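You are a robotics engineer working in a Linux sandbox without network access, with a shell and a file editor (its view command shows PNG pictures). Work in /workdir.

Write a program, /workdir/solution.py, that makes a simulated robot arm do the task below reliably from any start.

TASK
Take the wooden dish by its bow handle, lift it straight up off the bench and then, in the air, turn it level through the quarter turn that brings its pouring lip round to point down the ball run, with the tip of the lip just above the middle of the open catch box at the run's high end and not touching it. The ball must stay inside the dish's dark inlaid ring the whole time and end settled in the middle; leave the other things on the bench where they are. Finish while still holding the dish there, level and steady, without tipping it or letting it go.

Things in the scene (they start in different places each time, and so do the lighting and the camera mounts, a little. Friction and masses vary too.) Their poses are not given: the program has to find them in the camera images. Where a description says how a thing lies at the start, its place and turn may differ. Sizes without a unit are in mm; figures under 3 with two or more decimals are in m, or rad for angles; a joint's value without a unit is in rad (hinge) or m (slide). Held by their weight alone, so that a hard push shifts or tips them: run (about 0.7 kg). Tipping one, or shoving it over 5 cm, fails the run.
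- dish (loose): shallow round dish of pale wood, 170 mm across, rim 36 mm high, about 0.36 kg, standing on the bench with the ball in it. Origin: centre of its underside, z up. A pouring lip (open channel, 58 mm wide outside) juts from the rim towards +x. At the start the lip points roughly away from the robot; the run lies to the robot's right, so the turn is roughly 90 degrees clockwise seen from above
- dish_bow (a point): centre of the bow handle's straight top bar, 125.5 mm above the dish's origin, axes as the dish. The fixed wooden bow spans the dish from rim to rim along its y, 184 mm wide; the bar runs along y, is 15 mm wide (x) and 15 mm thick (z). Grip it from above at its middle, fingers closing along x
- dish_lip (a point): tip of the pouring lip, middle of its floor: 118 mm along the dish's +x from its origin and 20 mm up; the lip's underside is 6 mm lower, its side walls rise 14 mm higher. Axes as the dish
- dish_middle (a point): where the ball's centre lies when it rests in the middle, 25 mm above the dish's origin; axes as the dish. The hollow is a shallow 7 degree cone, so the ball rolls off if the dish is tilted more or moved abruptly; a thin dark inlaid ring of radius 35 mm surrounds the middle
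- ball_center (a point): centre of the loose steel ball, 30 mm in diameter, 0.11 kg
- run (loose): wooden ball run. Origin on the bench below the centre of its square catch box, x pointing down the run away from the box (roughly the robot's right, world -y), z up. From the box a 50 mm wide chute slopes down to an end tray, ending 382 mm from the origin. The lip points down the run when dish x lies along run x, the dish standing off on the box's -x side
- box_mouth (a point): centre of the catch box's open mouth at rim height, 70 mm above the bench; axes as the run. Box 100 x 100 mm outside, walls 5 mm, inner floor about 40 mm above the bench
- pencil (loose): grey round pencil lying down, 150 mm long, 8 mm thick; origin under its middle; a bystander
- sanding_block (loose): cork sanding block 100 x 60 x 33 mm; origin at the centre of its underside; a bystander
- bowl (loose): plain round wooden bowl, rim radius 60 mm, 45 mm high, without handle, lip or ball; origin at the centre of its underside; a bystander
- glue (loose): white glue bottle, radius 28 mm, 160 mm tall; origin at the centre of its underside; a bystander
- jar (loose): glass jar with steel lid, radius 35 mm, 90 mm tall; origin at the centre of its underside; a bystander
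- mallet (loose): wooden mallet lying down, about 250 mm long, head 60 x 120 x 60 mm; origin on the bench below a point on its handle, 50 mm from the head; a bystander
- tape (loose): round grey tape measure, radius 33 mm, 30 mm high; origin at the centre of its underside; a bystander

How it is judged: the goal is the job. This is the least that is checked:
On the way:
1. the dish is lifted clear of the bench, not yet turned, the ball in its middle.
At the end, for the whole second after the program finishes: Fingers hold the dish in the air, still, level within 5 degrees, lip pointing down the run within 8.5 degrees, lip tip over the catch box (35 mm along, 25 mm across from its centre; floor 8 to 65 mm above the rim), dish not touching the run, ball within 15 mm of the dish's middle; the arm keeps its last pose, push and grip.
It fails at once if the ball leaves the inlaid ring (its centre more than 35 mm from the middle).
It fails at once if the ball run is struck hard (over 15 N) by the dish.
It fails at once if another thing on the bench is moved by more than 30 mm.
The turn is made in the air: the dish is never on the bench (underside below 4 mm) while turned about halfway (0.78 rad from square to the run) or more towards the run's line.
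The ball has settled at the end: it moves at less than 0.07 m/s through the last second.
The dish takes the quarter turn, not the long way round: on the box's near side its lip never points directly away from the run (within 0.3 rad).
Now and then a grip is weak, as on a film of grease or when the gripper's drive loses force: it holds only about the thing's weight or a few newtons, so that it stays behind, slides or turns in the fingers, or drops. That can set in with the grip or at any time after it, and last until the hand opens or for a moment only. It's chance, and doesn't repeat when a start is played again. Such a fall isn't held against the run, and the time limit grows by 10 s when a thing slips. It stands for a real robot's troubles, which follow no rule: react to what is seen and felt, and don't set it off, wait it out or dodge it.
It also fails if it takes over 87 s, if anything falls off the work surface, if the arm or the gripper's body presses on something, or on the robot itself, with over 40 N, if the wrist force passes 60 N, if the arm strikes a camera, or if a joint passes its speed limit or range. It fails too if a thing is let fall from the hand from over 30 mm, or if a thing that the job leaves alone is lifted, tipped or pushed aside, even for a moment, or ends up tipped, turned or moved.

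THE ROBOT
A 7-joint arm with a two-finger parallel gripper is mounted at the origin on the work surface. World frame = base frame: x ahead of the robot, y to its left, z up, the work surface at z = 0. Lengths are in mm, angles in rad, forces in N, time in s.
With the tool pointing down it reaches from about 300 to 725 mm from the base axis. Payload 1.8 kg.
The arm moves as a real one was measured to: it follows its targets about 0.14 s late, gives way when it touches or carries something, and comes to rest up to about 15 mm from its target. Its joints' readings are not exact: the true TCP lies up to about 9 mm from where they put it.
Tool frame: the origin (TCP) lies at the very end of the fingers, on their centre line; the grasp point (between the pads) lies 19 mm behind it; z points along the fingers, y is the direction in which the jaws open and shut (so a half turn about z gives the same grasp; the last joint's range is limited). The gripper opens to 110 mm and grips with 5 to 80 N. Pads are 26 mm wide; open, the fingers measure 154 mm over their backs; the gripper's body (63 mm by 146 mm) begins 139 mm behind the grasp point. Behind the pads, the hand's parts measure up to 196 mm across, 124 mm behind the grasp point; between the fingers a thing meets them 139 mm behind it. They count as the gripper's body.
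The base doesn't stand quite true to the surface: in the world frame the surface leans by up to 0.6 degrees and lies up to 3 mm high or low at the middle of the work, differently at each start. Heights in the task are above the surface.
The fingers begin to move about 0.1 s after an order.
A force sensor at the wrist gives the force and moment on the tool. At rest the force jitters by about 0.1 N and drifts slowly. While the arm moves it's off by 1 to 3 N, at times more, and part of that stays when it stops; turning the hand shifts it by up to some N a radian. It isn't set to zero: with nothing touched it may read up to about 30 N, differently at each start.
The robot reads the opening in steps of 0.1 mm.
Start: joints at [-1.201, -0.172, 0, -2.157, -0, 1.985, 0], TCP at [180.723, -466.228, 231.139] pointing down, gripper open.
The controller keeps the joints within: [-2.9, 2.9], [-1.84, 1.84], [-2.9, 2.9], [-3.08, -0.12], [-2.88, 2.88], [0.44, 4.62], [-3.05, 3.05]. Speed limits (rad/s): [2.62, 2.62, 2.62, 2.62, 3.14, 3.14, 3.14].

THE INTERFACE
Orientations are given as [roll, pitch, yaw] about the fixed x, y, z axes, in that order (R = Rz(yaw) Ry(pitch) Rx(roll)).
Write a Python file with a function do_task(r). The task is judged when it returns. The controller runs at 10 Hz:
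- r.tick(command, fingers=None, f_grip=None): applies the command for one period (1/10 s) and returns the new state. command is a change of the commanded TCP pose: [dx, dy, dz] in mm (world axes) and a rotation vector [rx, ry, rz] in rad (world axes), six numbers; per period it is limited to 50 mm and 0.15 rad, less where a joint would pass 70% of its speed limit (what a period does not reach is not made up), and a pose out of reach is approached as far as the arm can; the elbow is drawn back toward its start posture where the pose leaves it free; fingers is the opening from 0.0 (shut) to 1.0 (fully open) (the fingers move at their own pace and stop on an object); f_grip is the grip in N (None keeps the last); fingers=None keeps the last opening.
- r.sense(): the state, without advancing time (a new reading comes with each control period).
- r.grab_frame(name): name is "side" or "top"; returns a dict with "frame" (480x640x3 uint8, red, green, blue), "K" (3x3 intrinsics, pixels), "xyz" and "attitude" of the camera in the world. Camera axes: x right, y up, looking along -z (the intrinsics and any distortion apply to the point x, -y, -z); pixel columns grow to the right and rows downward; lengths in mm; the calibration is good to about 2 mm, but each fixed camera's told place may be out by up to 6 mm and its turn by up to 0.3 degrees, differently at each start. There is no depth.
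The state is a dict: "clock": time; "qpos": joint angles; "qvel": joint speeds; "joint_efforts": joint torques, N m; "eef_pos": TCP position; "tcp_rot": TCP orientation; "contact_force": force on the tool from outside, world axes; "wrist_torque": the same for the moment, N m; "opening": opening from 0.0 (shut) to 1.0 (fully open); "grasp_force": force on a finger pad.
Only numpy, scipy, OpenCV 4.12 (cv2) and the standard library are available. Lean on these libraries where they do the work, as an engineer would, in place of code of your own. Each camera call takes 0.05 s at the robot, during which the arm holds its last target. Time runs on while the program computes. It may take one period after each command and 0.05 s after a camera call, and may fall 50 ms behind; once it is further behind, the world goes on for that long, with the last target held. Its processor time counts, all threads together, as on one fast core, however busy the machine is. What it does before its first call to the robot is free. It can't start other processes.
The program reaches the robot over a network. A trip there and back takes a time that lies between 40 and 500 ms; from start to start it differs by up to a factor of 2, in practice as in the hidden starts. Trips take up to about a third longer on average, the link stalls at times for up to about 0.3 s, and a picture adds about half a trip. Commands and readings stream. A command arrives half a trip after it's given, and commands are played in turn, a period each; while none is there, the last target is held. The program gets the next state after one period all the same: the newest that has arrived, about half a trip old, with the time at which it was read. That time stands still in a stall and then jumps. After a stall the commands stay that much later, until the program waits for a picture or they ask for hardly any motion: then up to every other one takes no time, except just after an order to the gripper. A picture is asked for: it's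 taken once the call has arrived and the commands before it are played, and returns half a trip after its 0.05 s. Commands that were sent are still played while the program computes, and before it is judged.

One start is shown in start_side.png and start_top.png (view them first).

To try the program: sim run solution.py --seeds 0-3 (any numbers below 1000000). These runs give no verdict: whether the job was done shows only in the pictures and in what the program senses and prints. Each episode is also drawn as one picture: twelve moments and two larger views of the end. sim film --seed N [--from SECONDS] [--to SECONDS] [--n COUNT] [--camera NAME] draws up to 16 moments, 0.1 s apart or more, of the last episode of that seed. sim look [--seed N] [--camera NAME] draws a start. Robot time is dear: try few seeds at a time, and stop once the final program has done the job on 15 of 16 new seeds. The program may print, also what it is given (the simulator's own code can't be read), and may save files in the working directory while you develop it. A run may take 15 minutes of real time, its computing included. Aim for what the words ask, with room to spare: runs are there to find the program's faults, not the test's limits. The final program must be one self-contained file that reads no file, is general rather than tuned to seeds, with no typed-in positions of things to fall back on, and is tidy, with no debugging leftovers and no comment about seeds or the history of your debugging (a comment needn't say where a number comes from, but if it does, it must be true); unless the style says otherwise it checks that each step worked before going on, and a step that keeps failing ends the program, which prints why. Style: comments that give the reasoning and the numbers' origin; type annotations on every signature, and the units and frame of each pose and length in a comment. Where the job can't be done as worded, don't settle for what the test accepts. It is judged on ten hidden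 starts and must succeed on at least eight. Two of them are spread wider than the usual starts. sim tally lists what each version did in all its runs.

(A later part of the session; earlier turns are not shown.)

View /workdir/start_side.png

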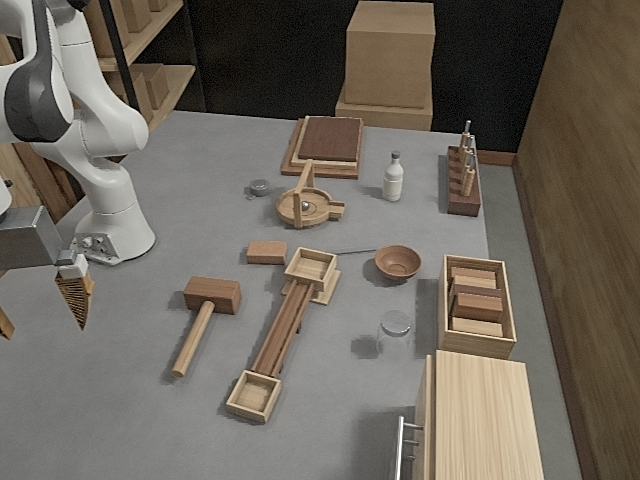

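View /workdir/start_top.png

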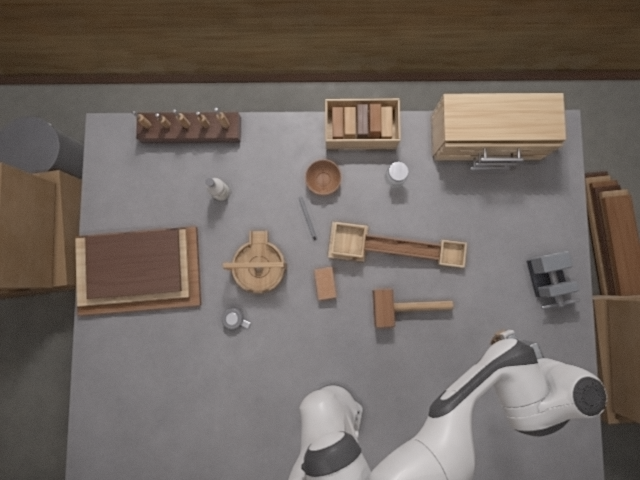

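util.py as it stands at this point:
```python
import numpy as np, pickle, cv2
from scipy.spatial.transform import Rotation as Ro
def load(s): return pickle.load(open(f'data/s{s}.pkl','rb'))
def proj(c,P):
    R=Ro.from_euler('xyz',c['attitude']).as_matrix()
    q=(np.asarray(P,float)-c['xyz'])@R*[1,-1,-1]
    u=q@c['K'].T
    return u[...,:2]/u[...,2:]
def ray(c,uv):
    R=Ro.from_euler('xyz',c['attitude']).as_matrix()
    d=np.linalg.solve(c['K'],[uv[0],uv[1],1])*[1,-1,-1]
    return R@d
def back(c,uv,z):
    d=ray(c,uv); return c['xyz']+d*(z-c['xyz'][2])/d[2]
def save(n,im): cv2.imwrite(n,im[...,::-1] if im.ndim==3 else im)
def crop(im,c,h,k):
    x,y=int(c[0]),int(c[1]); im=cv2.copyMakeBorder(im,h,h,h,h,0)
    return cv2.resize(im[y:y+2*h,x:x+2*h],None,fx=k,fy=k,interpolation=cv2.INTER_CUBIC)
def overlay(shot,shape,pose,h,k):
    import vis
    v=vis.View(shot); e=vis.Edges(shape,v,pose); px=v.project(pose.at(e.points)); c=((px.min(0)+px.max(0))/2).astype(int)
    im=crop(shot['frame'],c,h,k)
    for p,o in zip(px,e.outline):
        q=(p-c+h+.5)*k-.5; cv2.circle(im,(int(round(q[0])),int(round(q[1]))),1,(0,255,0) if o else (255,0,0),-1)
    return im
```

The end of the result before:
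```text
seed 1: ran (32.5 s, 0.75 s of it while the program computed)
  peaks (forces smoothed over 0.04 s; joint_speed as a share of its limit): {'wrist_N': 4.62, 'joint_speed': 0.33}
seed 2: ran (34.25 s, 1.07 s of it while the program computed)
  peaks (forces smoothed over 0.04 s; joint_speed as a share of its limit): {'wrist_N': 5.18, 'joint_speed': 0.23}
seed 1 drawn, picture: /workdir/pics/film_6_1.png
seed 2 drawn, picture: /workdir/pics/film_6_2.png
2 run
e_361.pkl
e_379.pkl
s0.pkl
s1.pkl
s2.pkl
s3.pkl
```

```bash
cd /workdir; cat > t3.py <<'E'
from util import *
np.set_printoptions(suppress=True,linewidth=200)
rows=[]
for f in('379','361'):
    log,sh=pickle.load(open(f'data/e_{f}.pkl','rb'))
    for cam in('side','top'):
        rows.append(np.hstack([crop(sh[n][cam]['frame'],proj(sh[n][cam],sh[n]['s']['eef_pos']),65,3) for n in list(sh)[1:]]))
    print({n:sh[n]['i'] for n in sh})
    for i,s in enumerate(log):
        if i>35 and i%(2 if f=='379' else 4)==0: print(i,round(s['clock'],2),s['cp'].round(0),(s['eef_pos']-s['cp']).round(1),(Ro.from_euler('xyz',s['tcp_rot'])*Ro.from_rotvec(s['cr']).inv()).as_rotvec(degrees=True).round(1),s['contact_force'].round(1),s['wrist_torque'].round(3),round(s['opening']*110,1),round(s['grasp_force'],1))
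save('a.png',np.vstack(rows))
E
python3 t3.py
```

View /workdir/a.png

View /workdir/pics/film_6_1.png

```text
{'start': 0, 'hover': 73, 'down': 127, 'closed': 162, 'lift': 197, 'end': 270}
36 4.94 [417. 271. 217.] [-12.7 -20.4  -2.1] [ 0.3  0.1 -5.7] [-0.  -3.  -1.6] [-0.056  0.056  0.   ] 110.0 0.0
38 5.14 [418. 274. 217.] [-8.8 -8.5 -2.7] [ 0.3  0.2 -3. ] [ 0.3 -3.3 -1.5] [-0.053  0.054 -0.001] 110.0 0.0
40 5.34 [418. 274. 216.] [-5.9 -2.6 -2.6] [ 0.4  0.2 -1.6] [-0.4 -3.3 -2. ] [-0.079  0.041  0.   ] 110.0 0.0
42 5.54 [418. 274. 210.] [-4.9 -1.6  3.7] [ 0.4  0.3 -1.2] [ 0.2 -3.1 -1.6] [-0.106  0.044  0.009] 105.2 0.0
44 5.74 [418. 274. 194.] [-4.9 -1.7 18.6] [ 0.4  0.4 -1. ] [-0.6 -3.  -1.7] [-0.127  0.079  0.003] 30.9 0.0
46 5.94 [418. 274. 174.] [-2.3  0.2 31.8] [ 0.5  0.4 -0.8] [-0.5 -3.  -1.4] [-0.096  0.045  0.005] 15.6 0.0
48 6.14 [418. 274. 158.] [-0.6  1.2 29.1] [ 0.5  0.5 -0.5] [ 0.4 -2.3 -1.4] [-0.109  0.038  0.005] 15.4 0.0
50 6.34 [418. 274. 152.] [-0.9  0.9 14.5] [ 0.5  0.7 -0.3] [-1.  -3.  -2.9] [-0.111  0.034 -0.   ] 15.4 0.0
52 6.54 [418. 274. 152.] [-1.5  0.7  2.2] [ 0.5  0.9 -0.1] [-0.3 -2.7 -2.3] [-0.112  0.035 -0.003] 15.4 0.0
54 6.74 [418. 274. 152.] [-1.5  0.7 -0.1] [ 0.5  0.9 -0. ] [-0.1 -3.3 -1.4] [-0.116  0.036  0.003] 15.4 0.0
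56 6.93 [418. 274. 152.] [-1.4  0.9  0. ] [0.5 0.9 0.1] [-0.3 -2.9 -1.9] [-0.107  0.021 -0.001] 15.4 0.0
58 7.13 [418. 274. 152.] [-1.3  0.9  0.1] [0.5 0.9 0.1] [-0.1 -2.9 -1.6] [-0.104  0.024  0.006] 15.4 0.0
60 7.34 [418. 274. 151.] [-1.4  0.9  0.3] [0.5 0.9 0.2] [-0.1 -2.9 -1.8] [-0.111  0.042 -0.003] 15.4 0.0
62 7.54 [419. 273. 151.] [-2.1  1.4  0.5] [0.8 1.4 0.3] [-0.3 -3.2 -1.8] [-0.11   0.033  0.003] 15.4 0.0
64 7.74 [419. 273. 151.] [-1.4  1.4  0.7] [0.8 1.4 0.5] [-0.1 -3.5 -1.1] [-0.11   0.043  0.008] 15.4 0.0
66 7.93 [419. 273. 151.] [-0.5  1.4  0.4] [0.6 1.  0.5] [-0.1 -3.2 -1.6] [-0.092  0.061 -0.001] 15.4 0.0
68 8.13 [419. 273. 151.] [-0.7  1.6  0. ] [0.5 1.  0.5] [-0.1 -3.  -1.8] [-0.081  0.075 -0.006] 15.4 0.0
70 8.33 [419. 273. 151.] [-0.5  1.3  0.1] [0.5 1.  0.5] [-0.1 -3.2 -1.7] [-0.091  0.066  0.003] 15.4 0.0
72 8.54 [419. 273. 151.] [-0.4  1.2  0.1] [0.5 1.  0.5] [-0.2 -3.1 -1.8] [-0.094  0.063  0.006] 15.4 0.0
74 9.32 [419. 273. 151.] [-0.4  1.3  0.2] [0.5 0.9 0.5] [-0.3 -3.  -1.8] [-0.081  0.063  0.009] 15.4 0.0
76 9.51 [419. 273. 151.] [-0.4  1.2  0.2] [0.5 0.9 0.5] [-0.3 -3.2 -1.8] [-0.098  0.062  0.008] 52.5 0.0
78 9.7 [419. 273. 151.] [-0.4  1.2  0.2] [0.5 0.9 0.5] [-0.3 -3.1 -1.7] [-0.092  0.068 -0.   ] 60.4 0.0
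80 9.92 [419. 273. 151.] [-0.4  1.2  0.2] [0.5 0.9 0.5] [-0.3 -3.3 -1.8] [-0.091  0.063  0.002] 60.5 0.0
82 10.12 [419. 273. 150.] [-0.4  1.2  1.8] [0.5 0.9 0.5] [-0.2 -3.2 -2. ] [-0.091  0.068  0.003] 60.5 0.0
84 10.32 [419. 273. 142.] [-0.2  1.   9.4] [0.4 0.8 0.5] [ 0.1 -3.4 -1.6] [-0.095  0.071  0.01 ] 60.5 0.0
86 10.52 [419. 273. 129.] [-0.1  0.5 19.5] [0.3 0.4 0.4] [ 0.2 -3.8 -1.6] [-0.096  0.073  0.005] 60.5 0.0
88 10.72 [418. 274. 116.] [ 0.  -0.2 23. ] [0.3 0.2 0.3] [-0.6 -3.5 -1.3] [-0.098  0.081  0.001] 60.5 0.0
90 10.92 [418. 274. 108.] [ 0.  -0.8 16.3] [0.2 0.3 0.2] [ 0.3 -2.7 -1.3] [-0.102  0.066  0.006] 60.5 0.0
92 11.12 [418. 274. 106.] [-0.  -1.2  5.6] [0.1 0.5 0.2] [ 0.1 -3.3 -1.8] [-0.096  0.044  0.004] 60.5 0.0
94 11.32 [418. 274. 106.] [ 0.1 -1.2  0.5] [0.  0.6 0.1] [-0.1 -2.6 -1.9] [-0.092  0.049  0.005] 60.5 0.0
96 11.52 [418. 274. 106.] [ 0.2 -1.   0.2] [0.1 0.6 0.2] [ 0.  -3.3 -1.7] [-0.091  0.045 -0.001] 60.5 0.0
98 11.72 [418. 274. 106.] [ 0.2 -0.9  0.3] [0.1 0.6 0.2] [-0.  -3.3 -1.9] [-0.089  0.046  0.01 ] 60.5 0.0
100 11.92 [418. 274. 106.] [ 0.2 -0.9  0.3] [0.1 0.6 0.2] [-0.3 -3.1 -1.9] [-0.089  0.041  0.002] 60.5 0.0
102 12.11 [418. 274. 106.] [ 0.2 -1.2  0.3] [0.1 0.8 0.2] [-0.2 -3.4 -1.9] [-0.095  0.049  0.003] 60.5 0.0
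104 12.32 [418. 275. 106.] [ 0.5 -1.4  0.6] [0.2 1.1 0.3] [-0.1 -3.4 -1.9] [-0.108  0.052  0.003] 60.5 0.0
106 12.52 [418. 275. 106.] [0.9 0.1 0.5] [0.3 0.9 0.5] [-0.4 -3.  -1.1] [-0.094  0.055 -0.004] 60.5 0.0
108 12.72 [418. 275. 106.] [ 0.4  0.9 -0.1] [0.3 0.9 0.5] [-0.4 -3.2 -1.5] [-0.09   0.065  0.008] 60.5 0.0
110 12.92 [418. 275. 106.] [ 0.4  0.9 -0.2] [0.3 0.9 0.5] [-0.3 -3.  -1.4] [-0.101  0.052  0.005] 60.5 0.0
112 13.12 [418. 275. 106.] [ 0.5  0.8 -0.2] [0.3 0.9 0.5] [-0.  -3.1 -1.7] [-0.095  0.056 -0.   ] 60.5 0.0
114 13.32 [418. 275. 106.] [ 0.5  0.9 -0.3] [0.4 0.9 0.5] [-0.2 -3.  -1.6] [-0.102  0.062  0.003] 60.5 0.0
116 13.52 [418. 274. 107.] [ 0.7  2.  -0.5] [0.5 1.1 0.7] [-0.2 -2.9 -1.6] [-0.103  0.061  0.011] 60.5 0.0
118 13.72 [417. 273. 107.] [ 0.8  2.4 -0.8] [0.6 1.1 0.7] [-0.5 -3.3 -2. ] [-0.096  0.054 -0.   ] 60.5 0.0
120 13.92 [417. 273. 107.] [ 0.8  1.9 -1.2] [0.4 1.  0.5] [-0.2 -2.9 -1.9] [-0.102  0.065  0.004] 60.5 0.0
122 14.12 [417. 273. 107.] [ 0.8  1.8 -1.3] [0.4 1.  0.5] [-0.1 -3.1 -2. ] [-0.092  0.064  0.004] 60.5 0.0
124 14.3 [417. 273. 107.] [ 0.8  1.7 -1.3] [0.4 1.  0.5] [-0.  -3.  -1.8] [-0.088  0.066  0.008] 60.5 0.0
126 14.52 [417. 273. 107.] [ 0.8  1.7 -1.3] [0.4 1.  0.5] [-0.2 -3.  -1.9] [-0.096  0.063  0.   ] 60.5 0.0
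128 15.29 [417. 273. 107.] [ 0.8  1.7 -1.3] [0.4 1.  0.5] [-0.  -3.1 -1.9] [-0.092  0.059  0.003] 60.5 0.0
130 15.48 [417. 273. 107.] [ 0.8  1.7 -1.3] [0.4 1.  0.5] [-0.1 -3.1 -2. ] [-0.088  0.065  0.004] 59.4 0.0
132 15.69 [417. 273. 107.] [ 0.8  1.7 -1.3] [0.4 1.  0.5] [ 0.1 -3.  -2. ] [-0.095  0.061  0.005] 54.7 0.0
134 15.89 [417. 273. 107.] [ 0.8  1.7 -1.3] [0.4 1.  0.5] [-0.2 -3.  -2.1] [-0.088  0.067  0.002] 51.6 0.0
136 16.09 [417. 273. 107.] [ 0.8  1.7 -1.3] [0.4 1.  0.5] [-0.3 -3.1 -2.1] [-0.094  0.067  0.003] 47.1 0.0
138 16.27 [417. 273. 107.] [ 0.8  1.7 -1.3] [0.4 1.  0.5] [-0.1 -3.1 -1.9] [-0.091  0.069 -0.002] 42.6 0.0
140 16.49 [417. 273. 107.] [ 0.8  1.7 -1.3] [0.4 1.  0.5] [-0.3 -2.9 -1.7] [-0.094  0.062  0.003] 37.9 0.0
142 16.69 [417. 273. 107.] [ 0.8  1.7 -1.3] [0.4 1.  0.5] [-0.1 -3.1 -1.8] [-0.092  0.068  0.003] 33.4 0.0
144 16.89 [417. 273. 107.] [ 0.8  1.7 -1.3] [0.4 1.  0.5] [-0.  -2.9 -2. ] [-0.087  0.071  0.005] 28.8 0.0
146 17.08 [417. 273. 107.] [ 1.5  1.9 -1.2] [0.4 0.9 0.5] [ 0.2 -3.1 -2.2] [-0.029 -0.076  0.012] 24.2 0.2
148 17.29 [417. 273. 107.] [ 2.4  2.1 -1. ] [0.5 0.8 0.5] [ 0.6 -2.9 -2.5] [-0.006 -0.168  0.005] 19.6 0.4
150 17.49 [417. 273. 107.] [ 2.7  2.2 -1. ] [0.5 0.7 0.5] [ 0.9 -2.8 -2.2] [-0.012 -0.185  0.001] 15.0 0.4
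152 17.69 [417. 273. 107.] [ 2.7  2.2 -1. ] [0.5 0.7 0.5] [ 0.7 -2.7 -2.4] [-0.034 -0.159  0.005] 12.5 50.0
154 17.89 [417. 273. 107.] [ 2.7  2.2 -1. ] [0.5 0.7 0.5] [ 0.5 -2.9 -2.1] [-0.038 -0.159  0.007] 12.5 50.0
156 18.08 [417. 273. 107.] [ 2.7  2.2 -1. ] [0.5 0.7 0.5] [ 0.7 -3.  -2.2] [-0.037 -0.163  0.017] 12.5 50.0
158 18.27 [417. 273. 107.] [ 2.7  2.2 -1. ] [0.5 0.7 0.5] [ 0.7 -2.9 -2.3] [-0.04  -0.161  0.   ] 12.5 50.0
160 18.49 [417. 273. 107.] [ 2.7  2.2 -1. ] [0.5 0.7 0.5] [ 0.5 -2.8 -2.1] [-0.031 -0.168 -0.001] 12.5 50.0
162 19.29 [417. 273. 107.] [ 2.7  2.2 -1. ] [0.5 0.7 0.5] [ 0.6 -2.8 -2.3] [-0.035 -0.169 -0.003] 12.5 50.0
164 19.49 [417. 273. 108.] [ 2.7  2.2 -2.4] [0.5 0.7 0.5] [ 0.7 -2.9 -2.1] [-0.031 -0.163  0.006] 12.5 50.0
166 19.7 [417. 273. 113.] [ 2.7  2.2 -6.7] [0.5 0.7 0.5] [ 0.7 -3.  -2.2] [-0.035 -0.167  0.004] 12.5 50.0
168 19.88 [417. 273. 120.] [  2.7   2.2 -14.7] [0.5 0.7 0.5] [ 0.7 -2.8 -2.2] [-0.042 -0.165  0.001] 12.5 50.0
170 20.1 [417. 273. 132.] [  2.6   2.2 -26. ] [0.5 0.7 0.5] [ 0.1 -2.8 -5.3] [-0.051 -0.052  0.001] 12.5 50.0
172 20.3 [417. 273. 146.] [ -0.4   0.8 -37.8] [0.3 1.1 0.5] [-0.5 -3.2 -7.1] [-0.104  0.092  0.001] 12.5 50.0
174 20.5 [417. 273. 160.] [ -1.1   0.4 -41.4] [0.2 1.2 0.5] [ 0.1 -2.8 -6.7] [-0.082  0.06   0.006] 12.5 50.0
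176 20.7 [417. 273. 175.] [ -0.5   0.8 -39.6] [0.2 1.1 0.5] [ 0.7 -3.  -5.3] [-0.077  0.047  0.007] 12.5 50.0
178 20.9 [417. 273. 188.] [ -0.4   0.8 -36.7] [0.2 1.1 0.5] [-0.8 -4.8 -6.5] [-0.081  0.055 -0.001] 12.5 50.0
180 21.1 [417. 273. 197.] [ -0.3   0.8 -32.7] [0.2 1.1 0.5] [-0.1 -3.1 -5.9] [-0.081  0.057 -0.001] 12.5 50.0
182 21.3 [417. 273. 204.] [ -0.1   0.9 -27.5] [0.2 1.1 0.5] [ 0.1 -3.1 -5.8] [-0.077  0.059  0.005] 12.5 50.0
184 21.5 [417. 273. 206.] [  0.1   1.  -22.1] [0.2 1.  0.5] [-0.6 -3.2 -6.1] [-0.065  0.06   0.005] 12.5 50.0
186 21.7 [417. 273. 207.] [  0.2   1.1 -18.3] [0.2 1.  0.5] [-0.1 -3.3 -5.5] [-0.08   0.057  0.009] 12.5 50.0
188 21.9 [417. 273. 207.] [  0.3   1.1 -17.1] [0.2 1.  0.5] [-0.  -2.9 -5.8] [-0.073  0.053  0.001] 12.5 50.0
190 22.09 [417. 273. 207.] [  0.2   1.1 -17.1] [0.2 1.1 0.5] [-0.2 -3.  -6. ] [-0.077  0.063  0.001] 12.5 50.0
192 22.29 [417. 273. 207.] [  0.2   1.1 -17.1] [0.2 1.1 0.5] [-0.1 -3.1 -5.9] [-0.076  0.057 -0.002] 12.5 50.0
194 22.5 [417. 273. 207.] [  0.2   1.1 -17.1] [0.2 1.1 0.5] [-0.2 -3.  -6. ] [-0.073  0.059 -0.003] 12.5 50.0
196 22.69 [417. 273. 207.] [  0.2   1.1 -17.1] [0.2 1.1 0.5] [-0.  -3.2 -5.9] [-0.084  0.06   0.003] 12.5 50.0
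198 23.47 [418. 273. 207.] [  0.1   1.3 -17.1] [0.2 1.1 0.6] [-0.2 -3.  -5.8] [-0.08   0.062  0.007] 12.5 50.0
200 23.67 [418. 272. 207.] [ -0.6   2.5 -17.1] [0.2 1.1 1. ] [-0.3 -3.2 -5.9] [-0.067  0.062  0.003] 12.5 50.0
202 23.87 [420. 269. 207.] [ -2.2   5.  -17.1] [0.2 1.1 1.7] [-0.3 -2.9 -6. ] [-0.066  0.067  0.002] 12.5 50.0
204 24.06 [424. 263. 207.] [ -4.6   9.  -17.1] [0.3 1.1 2.8] [-0.3 -2.8 -6.3] [-0.065  0.066  0.003] 12.5 50.0
206 24.27 [429. 255. 207.] [ -7.5  13.8 -17.1] [0.3 1.1 4. ] [ 0.2 -3.1 -5.5] [-0.057  0.067  0.007] 12.5 50.0
208 24.47 [435. 244. 207.] [-11.   19.6 -17.1] [0.4 1.1 5.4] [ 0.3 -3.  -5.8] [-0.052  0.072 -0.005] 12.5 50.0
210 24.67 [444. 230. 207.] [-14.4  25.1 -17.1] [0.4 1.1 6.7] [-0.4 -2.1 -6.3] [-0.041  0.073 -0.008] 12.5 50.0
212 24.86 [454. 213. 207.] [-17.6  29.9 -17. ] [0.5 1.  8.3] [ 0.3 -2.6 -5.7] [-0.045  0.076 -0.006] 12.5 50.0
214 25.05 [465. 194. 207.] [-20.5  33.9 -16.3] [0.5 0.9 9.7] [-0.4 -2.6 -5.7] [-0.05   0.086 -0.016] 12.5 50.0
216 25.27 [478. 174. 207.] [-22.5  34.9 -14.9] [ 0.6  0.8 10.3] [ 0.7 -2.9 -5.4] [-0.061  0.082 -0.022] 12.5 50.0
218 25.46 [492. 151. 207.] [-26.   37.6 -12.9] [ 0.7  0.6 11.3] [-0.2 -3.1 -6.2] [-0.062  0.089 -0.016] 12.5 50.0
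220 25.66 [506. 128. 207.] [-28.9  38.7 -10.7] [ 0.8  0.3 11.8] [ 0.2 -3.1 -6.2] [-0.072  0.125 -0.025] 12.5 50.0
222 25.87 [520. 105. 207.] [-29.4  38.5 -10.1] [ 0.8  0.2 11.8] [ 0.9 -2.  -5.8] [-0.065  0.115 -0.034] 12.5 50.0
224 26.07 [534.  82. 207.] [-29.1  38.1 -10.6] [ 0.7  0.1 11.8] [ 2.9 -3.1 -5. ] [-0.053  0.115 -0.038] 12.5 50.0
226 26.27 [548.  59. 207.] [-28.1  36.4 -10.8] [ 0.5  0.1 11.5] [ 1.7 -4.  -6.5] [-0.045  0.105 -0.049] 12.5 50.0
228 26.47 [561.  38. 207.] [-26.7  33.4 -10.8] [ 0.2  0.  11. ] [ 0.4 -1.7 -7.4] [-0.026  0.106 -0.051] 12.5 50.0
230 26.67 [572.  19. 207.] [-25.   29.5 -10.7] [-0.1  0.  10.3] [ 0.1 -2.7 -6.5] [ 0.002  0.093 -0.054] 12.5 50.0
232 26.86 [582.   3. 207.] [-23.4  25.6 -10.8] [-0.5  0.1  9.5] [-0.1 -3.  -5.5] [ 0.02   0.09  -0.054] 12.5 50.0
234 27.07 [591. -11. 207.] [-20.6  19.7 -10.9] [-0.8  0.1  8.2] [ 0.3 -2.4 -5.4] [ 0.03   0.078 -0.059] 12.5 50.0
236 27.27 [597. -22. 207.] [-17.9  15.5 -11. ] [-0.9  0.2  6.9] [ 0.5 -3.4 -5.4] [ 0.045  0.072 -0.054] 12.5 50.0
238 27.47 [602. -30. 207.] [-15.1  11.4 -11.2] [-0.9  0.2  5.6] [ 0.4 -3.3 -6.7] [ 0.056  0.063 -0.057] 12.5 50.0
240 27.67 [606. -36. 207.] [-12.2   7.  -11.3] [-0.9  0.2  4.2] [ 1.4 -3.9 -5.4] [ 0.058  0.05  -0.053] 12.5 50.0
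242 27.87 [608. -39. 207.] [ -9.7   2.6 -11.4] [-0.9  0.3  3. ] [ 0.2 -3.4 -6.3] [ 0.065  0.048 -0.051] 12.5 50.0
244 28.07 [608. -40. 207.] [ -7.5  -0.8 -11.4] [-1.   0.3  2. ] [ 1.2 -3.5 -5.9] [ 0.053  0.043 -0.053] 12.5 50.0
246 28.27 [608. -40. 206.] [ -6.1  -2.2 -11.5] [-0.9  0.3  1.4] [ 0.9 -3.6 -5.9] [ 0.071  0.045 -0.06 ] 12.5 50.0
248 28.46 [608. -40. 206.] [ -5.5  -2.2 -11.5] [-0.8  0.3  1.2] [ 1.  -3.5 -6.1] [ 0.074  0.047 -0.059] 12.5 50.0
250 28.67 [608. -40. 206.] [ -5.4  -1.6 -11.4] [-0.7  0.3  1.1] [ 0.8 -3.5 -6.2] [ 0.079  0.056 -0.057] 12.5 50.0
252 28.87 [608. -40. 206.] [ -5.3  -1.2 -11.5] [-0.7  0.3  1.1] [ 1.  -3.5 -5.9] [ 0.061  0.058 -0.053] 12.5 50.0
254 29.07 [608. -40. 206.] [ -5.2  -0.8 -11.5] [-0.6  0.3  1.1] [ 1.1 -3.2 -6.1] [ 0.061  0.06  -0.049] 12.5 50.0
256 29.27 [608. -40. 206.] [ -5.2  -0.5 -11.6] [-0.5  0.3  1.1] [ 0.8 -3.5 -6.1] [ 0.058  0.065 -0.059] 12.5 50.0
258 29.47 [610. -40. 210.] [ -6.7  -0.3 -15.3] [-0.6  0.4  1.4] [ 0.9 -3.3 -6.1] [ 0.053  0.058 -0.056] 12.5 50.0
260 29.66 [613. -40. 217.] [ -9.8  -0.4 -21.7] [-0.8  0.6  1.9] [ 1.3 -3.3 -6.5] [ 0.05   0.076 -0.055] 12.5 50.0
262 29.87 [614. -40. 218.] [ -8.1  -1.1 -16.3] [-0.8  0.5  1.4] [ 1.3 -2.8 -5. ] [ 0.037  0.07  -0.059] 12.5 50.0
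264 30.06 [614. -40. 218.] [ -5.6  -1.7 -10.7] [-0.8  0.2  1.2] [ 1.1 -3.4 -5.3] [ 0.022  0.05  -0.064] 12.5 50.0
266 30.27 [614. -40. 218.] [ -5.3  -1.5 -10.7] [-0.7  0.3  1.1] [ 1.  -3.3 -5.9] [ 0.028  0.08  -0.054] 12.5 50.0
268 30.47 [614. -40. 218.] [ -5.5  -1.1 -11.7] [-0.6  0.4  1.1] [ 1.3 -3.3 -6.1] [ 0.033  0.077 -0.046] 12.5 50.0
{'start': 0, 'hover': 73, 'down': 127, 'closed': 162, 'lift': 197, 'end': 270}
36 5.4 [563. 178. 217.] [-18.  -18.8  -2.6] [ 0.5 -0.5 -5.2] [-0.7  0.6 -6.8] [ 0.127  0.135 -0.012] 110.0 0.0
40 5.8 [564. 180. 216.] [-5.2  0.3 -3.2] [ 0.8 -0.3 -1.5] [-0.1 -1.2 -6.7] [ 0.08   0.134 -0.017] 110.0 0.0
44 6.19 [564. 180. 194.] [-3.   0.8 18.5] [ 0.6 -0.2 -1. ] [-0.7 -1.2 -6.3] [ 0.056  0.149 -0.022] 58.0 0.0
48 6.6 [564. 180. 158.] [-1.4  1.9 35.5] [ 0.6  0.4 -1. ] [-0.8 -2.6 -6.5] [ 0.053  0.117 -0.023] 15.4 0.0
52 6.99 [564. 180. 152.] [-1.4  2.8  4.6] [ 0.7  0.8 -1. ] [-0.3 -2.  -6.9] [ 0.041  0.124 -0.019] 15.4 0.0
56 7.38 [564. 180. 152.] [-1.1  2.1 -1.3] [ 0.5  0.7 -1. ] [-0.7 -1.1 -6.4] [ 0.074  0.124 -0.016] 15.4 0.0
60 7.8 [564. 180. 152.] [-0.6  0.9 -2. ] [ 0.2  0.7 -0.9] [-0.7 -1.3 -6.4] [ 0.074  0.122 -0.018] 15.4 0.0
64 8.19 [565. 179. 153.] [-0.3  1.2 -3.8] [ 0.3  1.1 -1.6] [-0.2 -1.4 -6.6] [ 0.083  0.137 -0.022] 15.4 0.0
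68 8.59 [565. 179. 153.] [ 1.8  1.6 -3.6] [ 0.2  0.7 -0.9] [-0.3 -1.5 -7. ] [ 0.088  0.145 -0.024] 15.4 0.0
72 9.0 [565. 179. 153.] [ 2.2  0.8 -3.8] [-0.   0.7 -0.8] [-0.5 -1.3 -6.7] [ 0.087  0.159 -0.011] 15.4 0.0
76 10.23 [565. 179. 153.] [ 2.5  0.  -4. ] [-0.2  0.6 -0.8] [-0.7 -1.5 -6.6] [ 0.092  0.161 -0.02 ] 32.3 0.0
80 10.63 [565. 179. 153.] [ 2.7 -0.5 -4.1] [-0.3  0.6 -0.8] [-0.7 -1.4 -7.1] [ 0.101  0.157 -0.018] 60.5 0.0
84 11.04 [565. 179. 143.] [ 3.  -1.2  5.6] [-0.5  0.4 -0.5] [-0.4 -1.2 -6.4] [ 0.101  0.164 -0.019] 60.5 0.0
88 11.43 [564. 180. 116.] [ 2.4 -2.9 26.5] [-0.7 -0.1 -0. ] [-0.1 -0.6 -5.8] [ 0.096  0.172 -0.019] 60.5 0.0
92 11.82 [564. 180. 106.] [ 0.9 -4.2  9.7] [-0.8  0.1  0.1] [-0.5 -2.  -6.4] [ 0.11   0.149 -0.018] 60.5 0.0
96 12.22 [564. 180. 106.] [ 1.3 -4.5 -0.8] [-0.8  0.2  0.1] [-0.1 -1.5 -6.8] [ 0.111  0.148 -0.022] 60.5 0.0
100 12.62 [564. 180. 106.] [ 1.3 -4.4 -0.9] [-0.8  0.2  0. ] [-0.2 -1.2 -6.5] [ 0.109  0.141 -0.023] 60.5 0.0
104 13.03 [563. 184. 107.] [ 2.7 -8.3 -1.7] [-1.6  0.4  0. ] [-0.3 -1.4 -6.7] [ 0.103  0.143 -0.015] 60.5 0.0
108 13.43 [563. 185. 107.] [ 3.3 -3.8 -1.6] [-1.   0.3 -0.3] [-0.6 -1.4 -6.7] [ 0.099  0.145 -0.026] 60.5 0.0
112 13.83 [563. 185. 107.] [ 3.3 -3.6 -1.9] [-0.9  0.3 -0.4] [-0.5 -1.4 -6.3] [ 0.092  0.147 -0.024] 60.5 0.0
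116 14.23 [562. 184. 108.] [ 4.6 -3.  -2.6] [-1.   0.3 -0.7] [-0.4 -1.4 -6.5] [ 0.087  0.15  -0.017] 60.5 0.0
120 14.63 [561. 184. 108.] [ 4.9 -2.9 -3.4] [-1.   0.3 -0.6] [-0.5 -1.3 -6.4] [ 0.082  0.151 -0.017] 60.5 0.0
124 15.04 [561. 184. 108.] [ 4.7 -3.1 -3.8] [-1.   0.4 -0.5] [-0.4 -1.4 -6.5] [ 0.078  0.155 -0.012] 60.5 0.0
128 16.21 [561. 184. 108.] [ 4.7 -3.1 -3.8] [-1.   0.4 -0.5] [-0.3 -1.3 -6.5] [ 0.079  0.149 -0.02 ] 60.5 0.0
132 16.62 [561. 184. 108.] [ 4.7 -3.1 -3.8] [-1.   0.4 -0.5] [-0.7 -1.2 -6.7] [ 0.074  0.147 -0.018] 56.4 0.0
136 17.02 [561. 184. 108.] [ 4.7 -3.1 -3.8] [-1.   0.4 -0.5] [-0.3 -1.3 -6.5] [ 0.085  0.151 -0.019] 47.2 0.0
140 17.4 [561. 184. 108.] [ 4.7 -3.1 -3.8] [-1.   0.4 -0.5] [-0.6 -1.2 -6.7] [ 0.074  0.153 -0.017] 40.8 0.0
144 17.81 [561. 184. 108.] [ 4.7 -3.1 -3.8] [-1.   0.4 -0.5] [-0.4 -1.3 -6.5] [ 0.079  0.143 -0.017] 31.5 0.0
148 18.2 [561. 184. 108.] [ 4.7 -3.1 -3.8] [-1.   0.4 -0.5] [-0.6 -1.3 -6.5] [ 0.083  0.151 -0.017] 22.4 0.0
152 18.61 [561. 184. 108.] [ 4.1 -2.2 -4.1] [-0.9  0.4 -0.5] [-1.4 -1.3 -5.2] [ 0.113  0.456 -0.003] 13.3 14.1
156 18.97 [561. 184. 108.] [ 4.1 -2.2 -4.1] [-0.9  0.4 -0.5] [-0.8 -1.  -6. ] [ 0.118  0.293 -0.011] 12.5 50.0
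160 19.4 [561. 184. 108.] [ 4.1 -2.2 -4.1] [-0.9  0.4 -0.5] [-0.8 -1.2 -5.7] [ 0.12   0.305 -0.019] 12.5 50.0
164 20.58 [561. 184. 110.] [ 4.1 -2.2 -5.6] [-0.9  0.4 -0.5] [-0.9 -1.1 -5.8] [ 0.133  0.323 -0.018] 12.5 50.0
168 20.98 [561. 184. 122.] [  4.1  -2.2 -17.9] [-0.9  0.4 -0.5] [-0.5 -1.2 -7.2] [ 0.17   0.201 -0.021] 12.5 50.0
172 21.38 [561. 184. 147.] [  4.   -3.  -41.4] [-0.9  0.4 -0.5] [ -0.3  -0.8 -11.8] [ 0.12   0.09  -0.016] 12.5 50.0
176 21.77 [561. 184. 177.] [  1.7  -4.3 -45.6] [-1.   0.4 -0.6] [ -0.9  -1.8 -11. ] [ 0.132  0.127 -0.03 ] 12.5 50.0
180 22.18 [561. 184. 199.] [  1.9  -4.4 -37.8] [-1.   0.3 -0.6] [ -0.5  -1.1 -10.5] [ 0.119  0.131 -0.022] 12.5 50.0
184 22.58 [561. 184. 208.] [  2.4  -4.4 -25.5] [-1.1  0.3 -0.6] [  0.1  -2.1 -11. ] [ 0.126  0.134 -0.02 ] 12.5 50.0
188 22.98 [561. 184. 208.] [  2.8  -4.3 -18.7] [-1.1  0.3 -0.6] [ -0.5  -1.1 -11.2] [ 0.129  0.114 -0.019] 12.5 50.0
192 23.36 [561. 184. 208.] [  2.7  -4.3 -18.6] [-1.1  0.3 -0.6] [ -0.4  -1.1 -11.2] [ 0.13   0.119 -0.029] 12.5 50.0
196 23.78 [561. 184. 208.] [  2.7  -4.3 -18.6] [-1.1  0.3 -0.6] [ -0.5  -1.3 -11.1] [ 0.126  0.128 -0.024] 12.5 50.0
200 24.97 [560. 183. 208.] [  3.1  -3.5 -18.6] [-1.1  0.3 -0.3] [ -0.6  -1.1 -11.1] [ 0.128  0.127 -0.025] 12.5 50.0
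204 25.36 [558. 178. 208.] [  6.    0.6 -18.6] [-1.   0.4  1.4] [ -0.7  -1.3 -11.4] [ 0.118  0.127 -0.021] 12.5 50.0
208 25.76 [551. 168. 208.] [ 12.5   8.6 -17.7] [-0.9  0.4  5. ] [  0.1  -1.5 -11.1] [ 0.137  0.117 -0.017] 12.5 50.0
212 26.15 [541. 151. 208.] [ 21.1  17.8 -15.2] [-0.9  0.5  8.4] [ -0.5  -0.9 -11.8] [ 0.15   0.076 -0.015] 12.5 50.0
216 26.55 [528. 129. 208.] [ 22.9  25.2 -14.8] [-0.9  0.9 10.9] [ -0.2  -1.4 -11.6] [ 0.173  0.063 -0.017] 12.5 50.0
220 26.96 [513. 103. 208.] [ 22.5  30.1 -13.8] [-0.8  1.4 12.3] [ -1.2  -1.7 -12.1] [ 0.185  0.016 -0.014] 12.5 50.0
224 27.35 [498.  78. 207.] [ 23.   32.3 -13.6] [-0.4  1.6 12.9] [ -0.7  -0.7 -11.6] [ 0.178 -0.017 -0.02 ] 12.5 50.0
228 27.76 [484.  54. 207.] [ 20.7  31.1 -13.3] [-0.1  1.7 11.9] [ -0.4  -0.6 -11.2] [ 0.163 -0.053 -0.014] 12.5 50.0
232 28.16 [472.  34. 207.] [ 17.1  27.6 -13.1] [ 0.3  1.8 10. ] [ -1.1  -2.3 -12. ] [ 0.151 -0.086 -0.004] 12.5 50.0
236 28.56 [464.  20. 207.] [ 12.5  22.1 -13. ] [0.6 1.8 7.5] [  0.3  -1.5 -11. ] [ 0.128 -0.115  0.   ] 12.5 50.0
240 28.96 [460.  13. 207.] [  7.6  15.3 -12.9] [0.7 1.9 4.7] [ -0.5  -1.5 -11.1] [ 0.114 -0.13  -0.004] 12.5 50.0
244 29.36 [458.  10. 207.] [  3.5   8.8 -13. ] [0.8 1.9 2.2] [  0.2  -1.4 -10.9] [ 0.103 -0.153 -0.001] 12.5 50.0
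248 29.76 [458.  10. 206.] [  1.5   5.1 -13. ] [0.8 1.9 1. ] [ -0.5  -1.2 -11.3] [ 0.112 -0.15   0.005] 12.5 50.0
252 30.17 [458.  10. 206.] [  1.3   4.4 -13.1] [0.7 1.9 0.9] [ -0.4  -1.3 -11. ] [ 0.127 -0.163 -0.005] 12.5 50.0
256 30.57 [458.  10. 206.] [  1.3   4.1 -13.1] [0.7 1.9 0.9] [ -0.2  -1.6 -11.4] [ 0.135 -0.165 -0.007] 12.5 50.0
260 30.96 [457.   6. 219.] [  2.5   7.7 -25.4] [1.2 3.6 1.7] [ -0.4  -1.5 -11.1] [ 0.138 -0.16   0.002] 12.5 50.0
264 31.36 [457.   6. 220.] [  3.3   7.5 -22.3] [1.2 3.2 1.4] [  0.   -2.  -11.5] [ 0.14  -0.134  0.001] 12.5 50.0
268 31.77 [457.   6. 220.] [  1.2   6.5 -11.4] [1.2 1.8 0.9] [ -0.1  -1.6 -11.1] [0.143 0.    0.   ] 12.5 50.0
```

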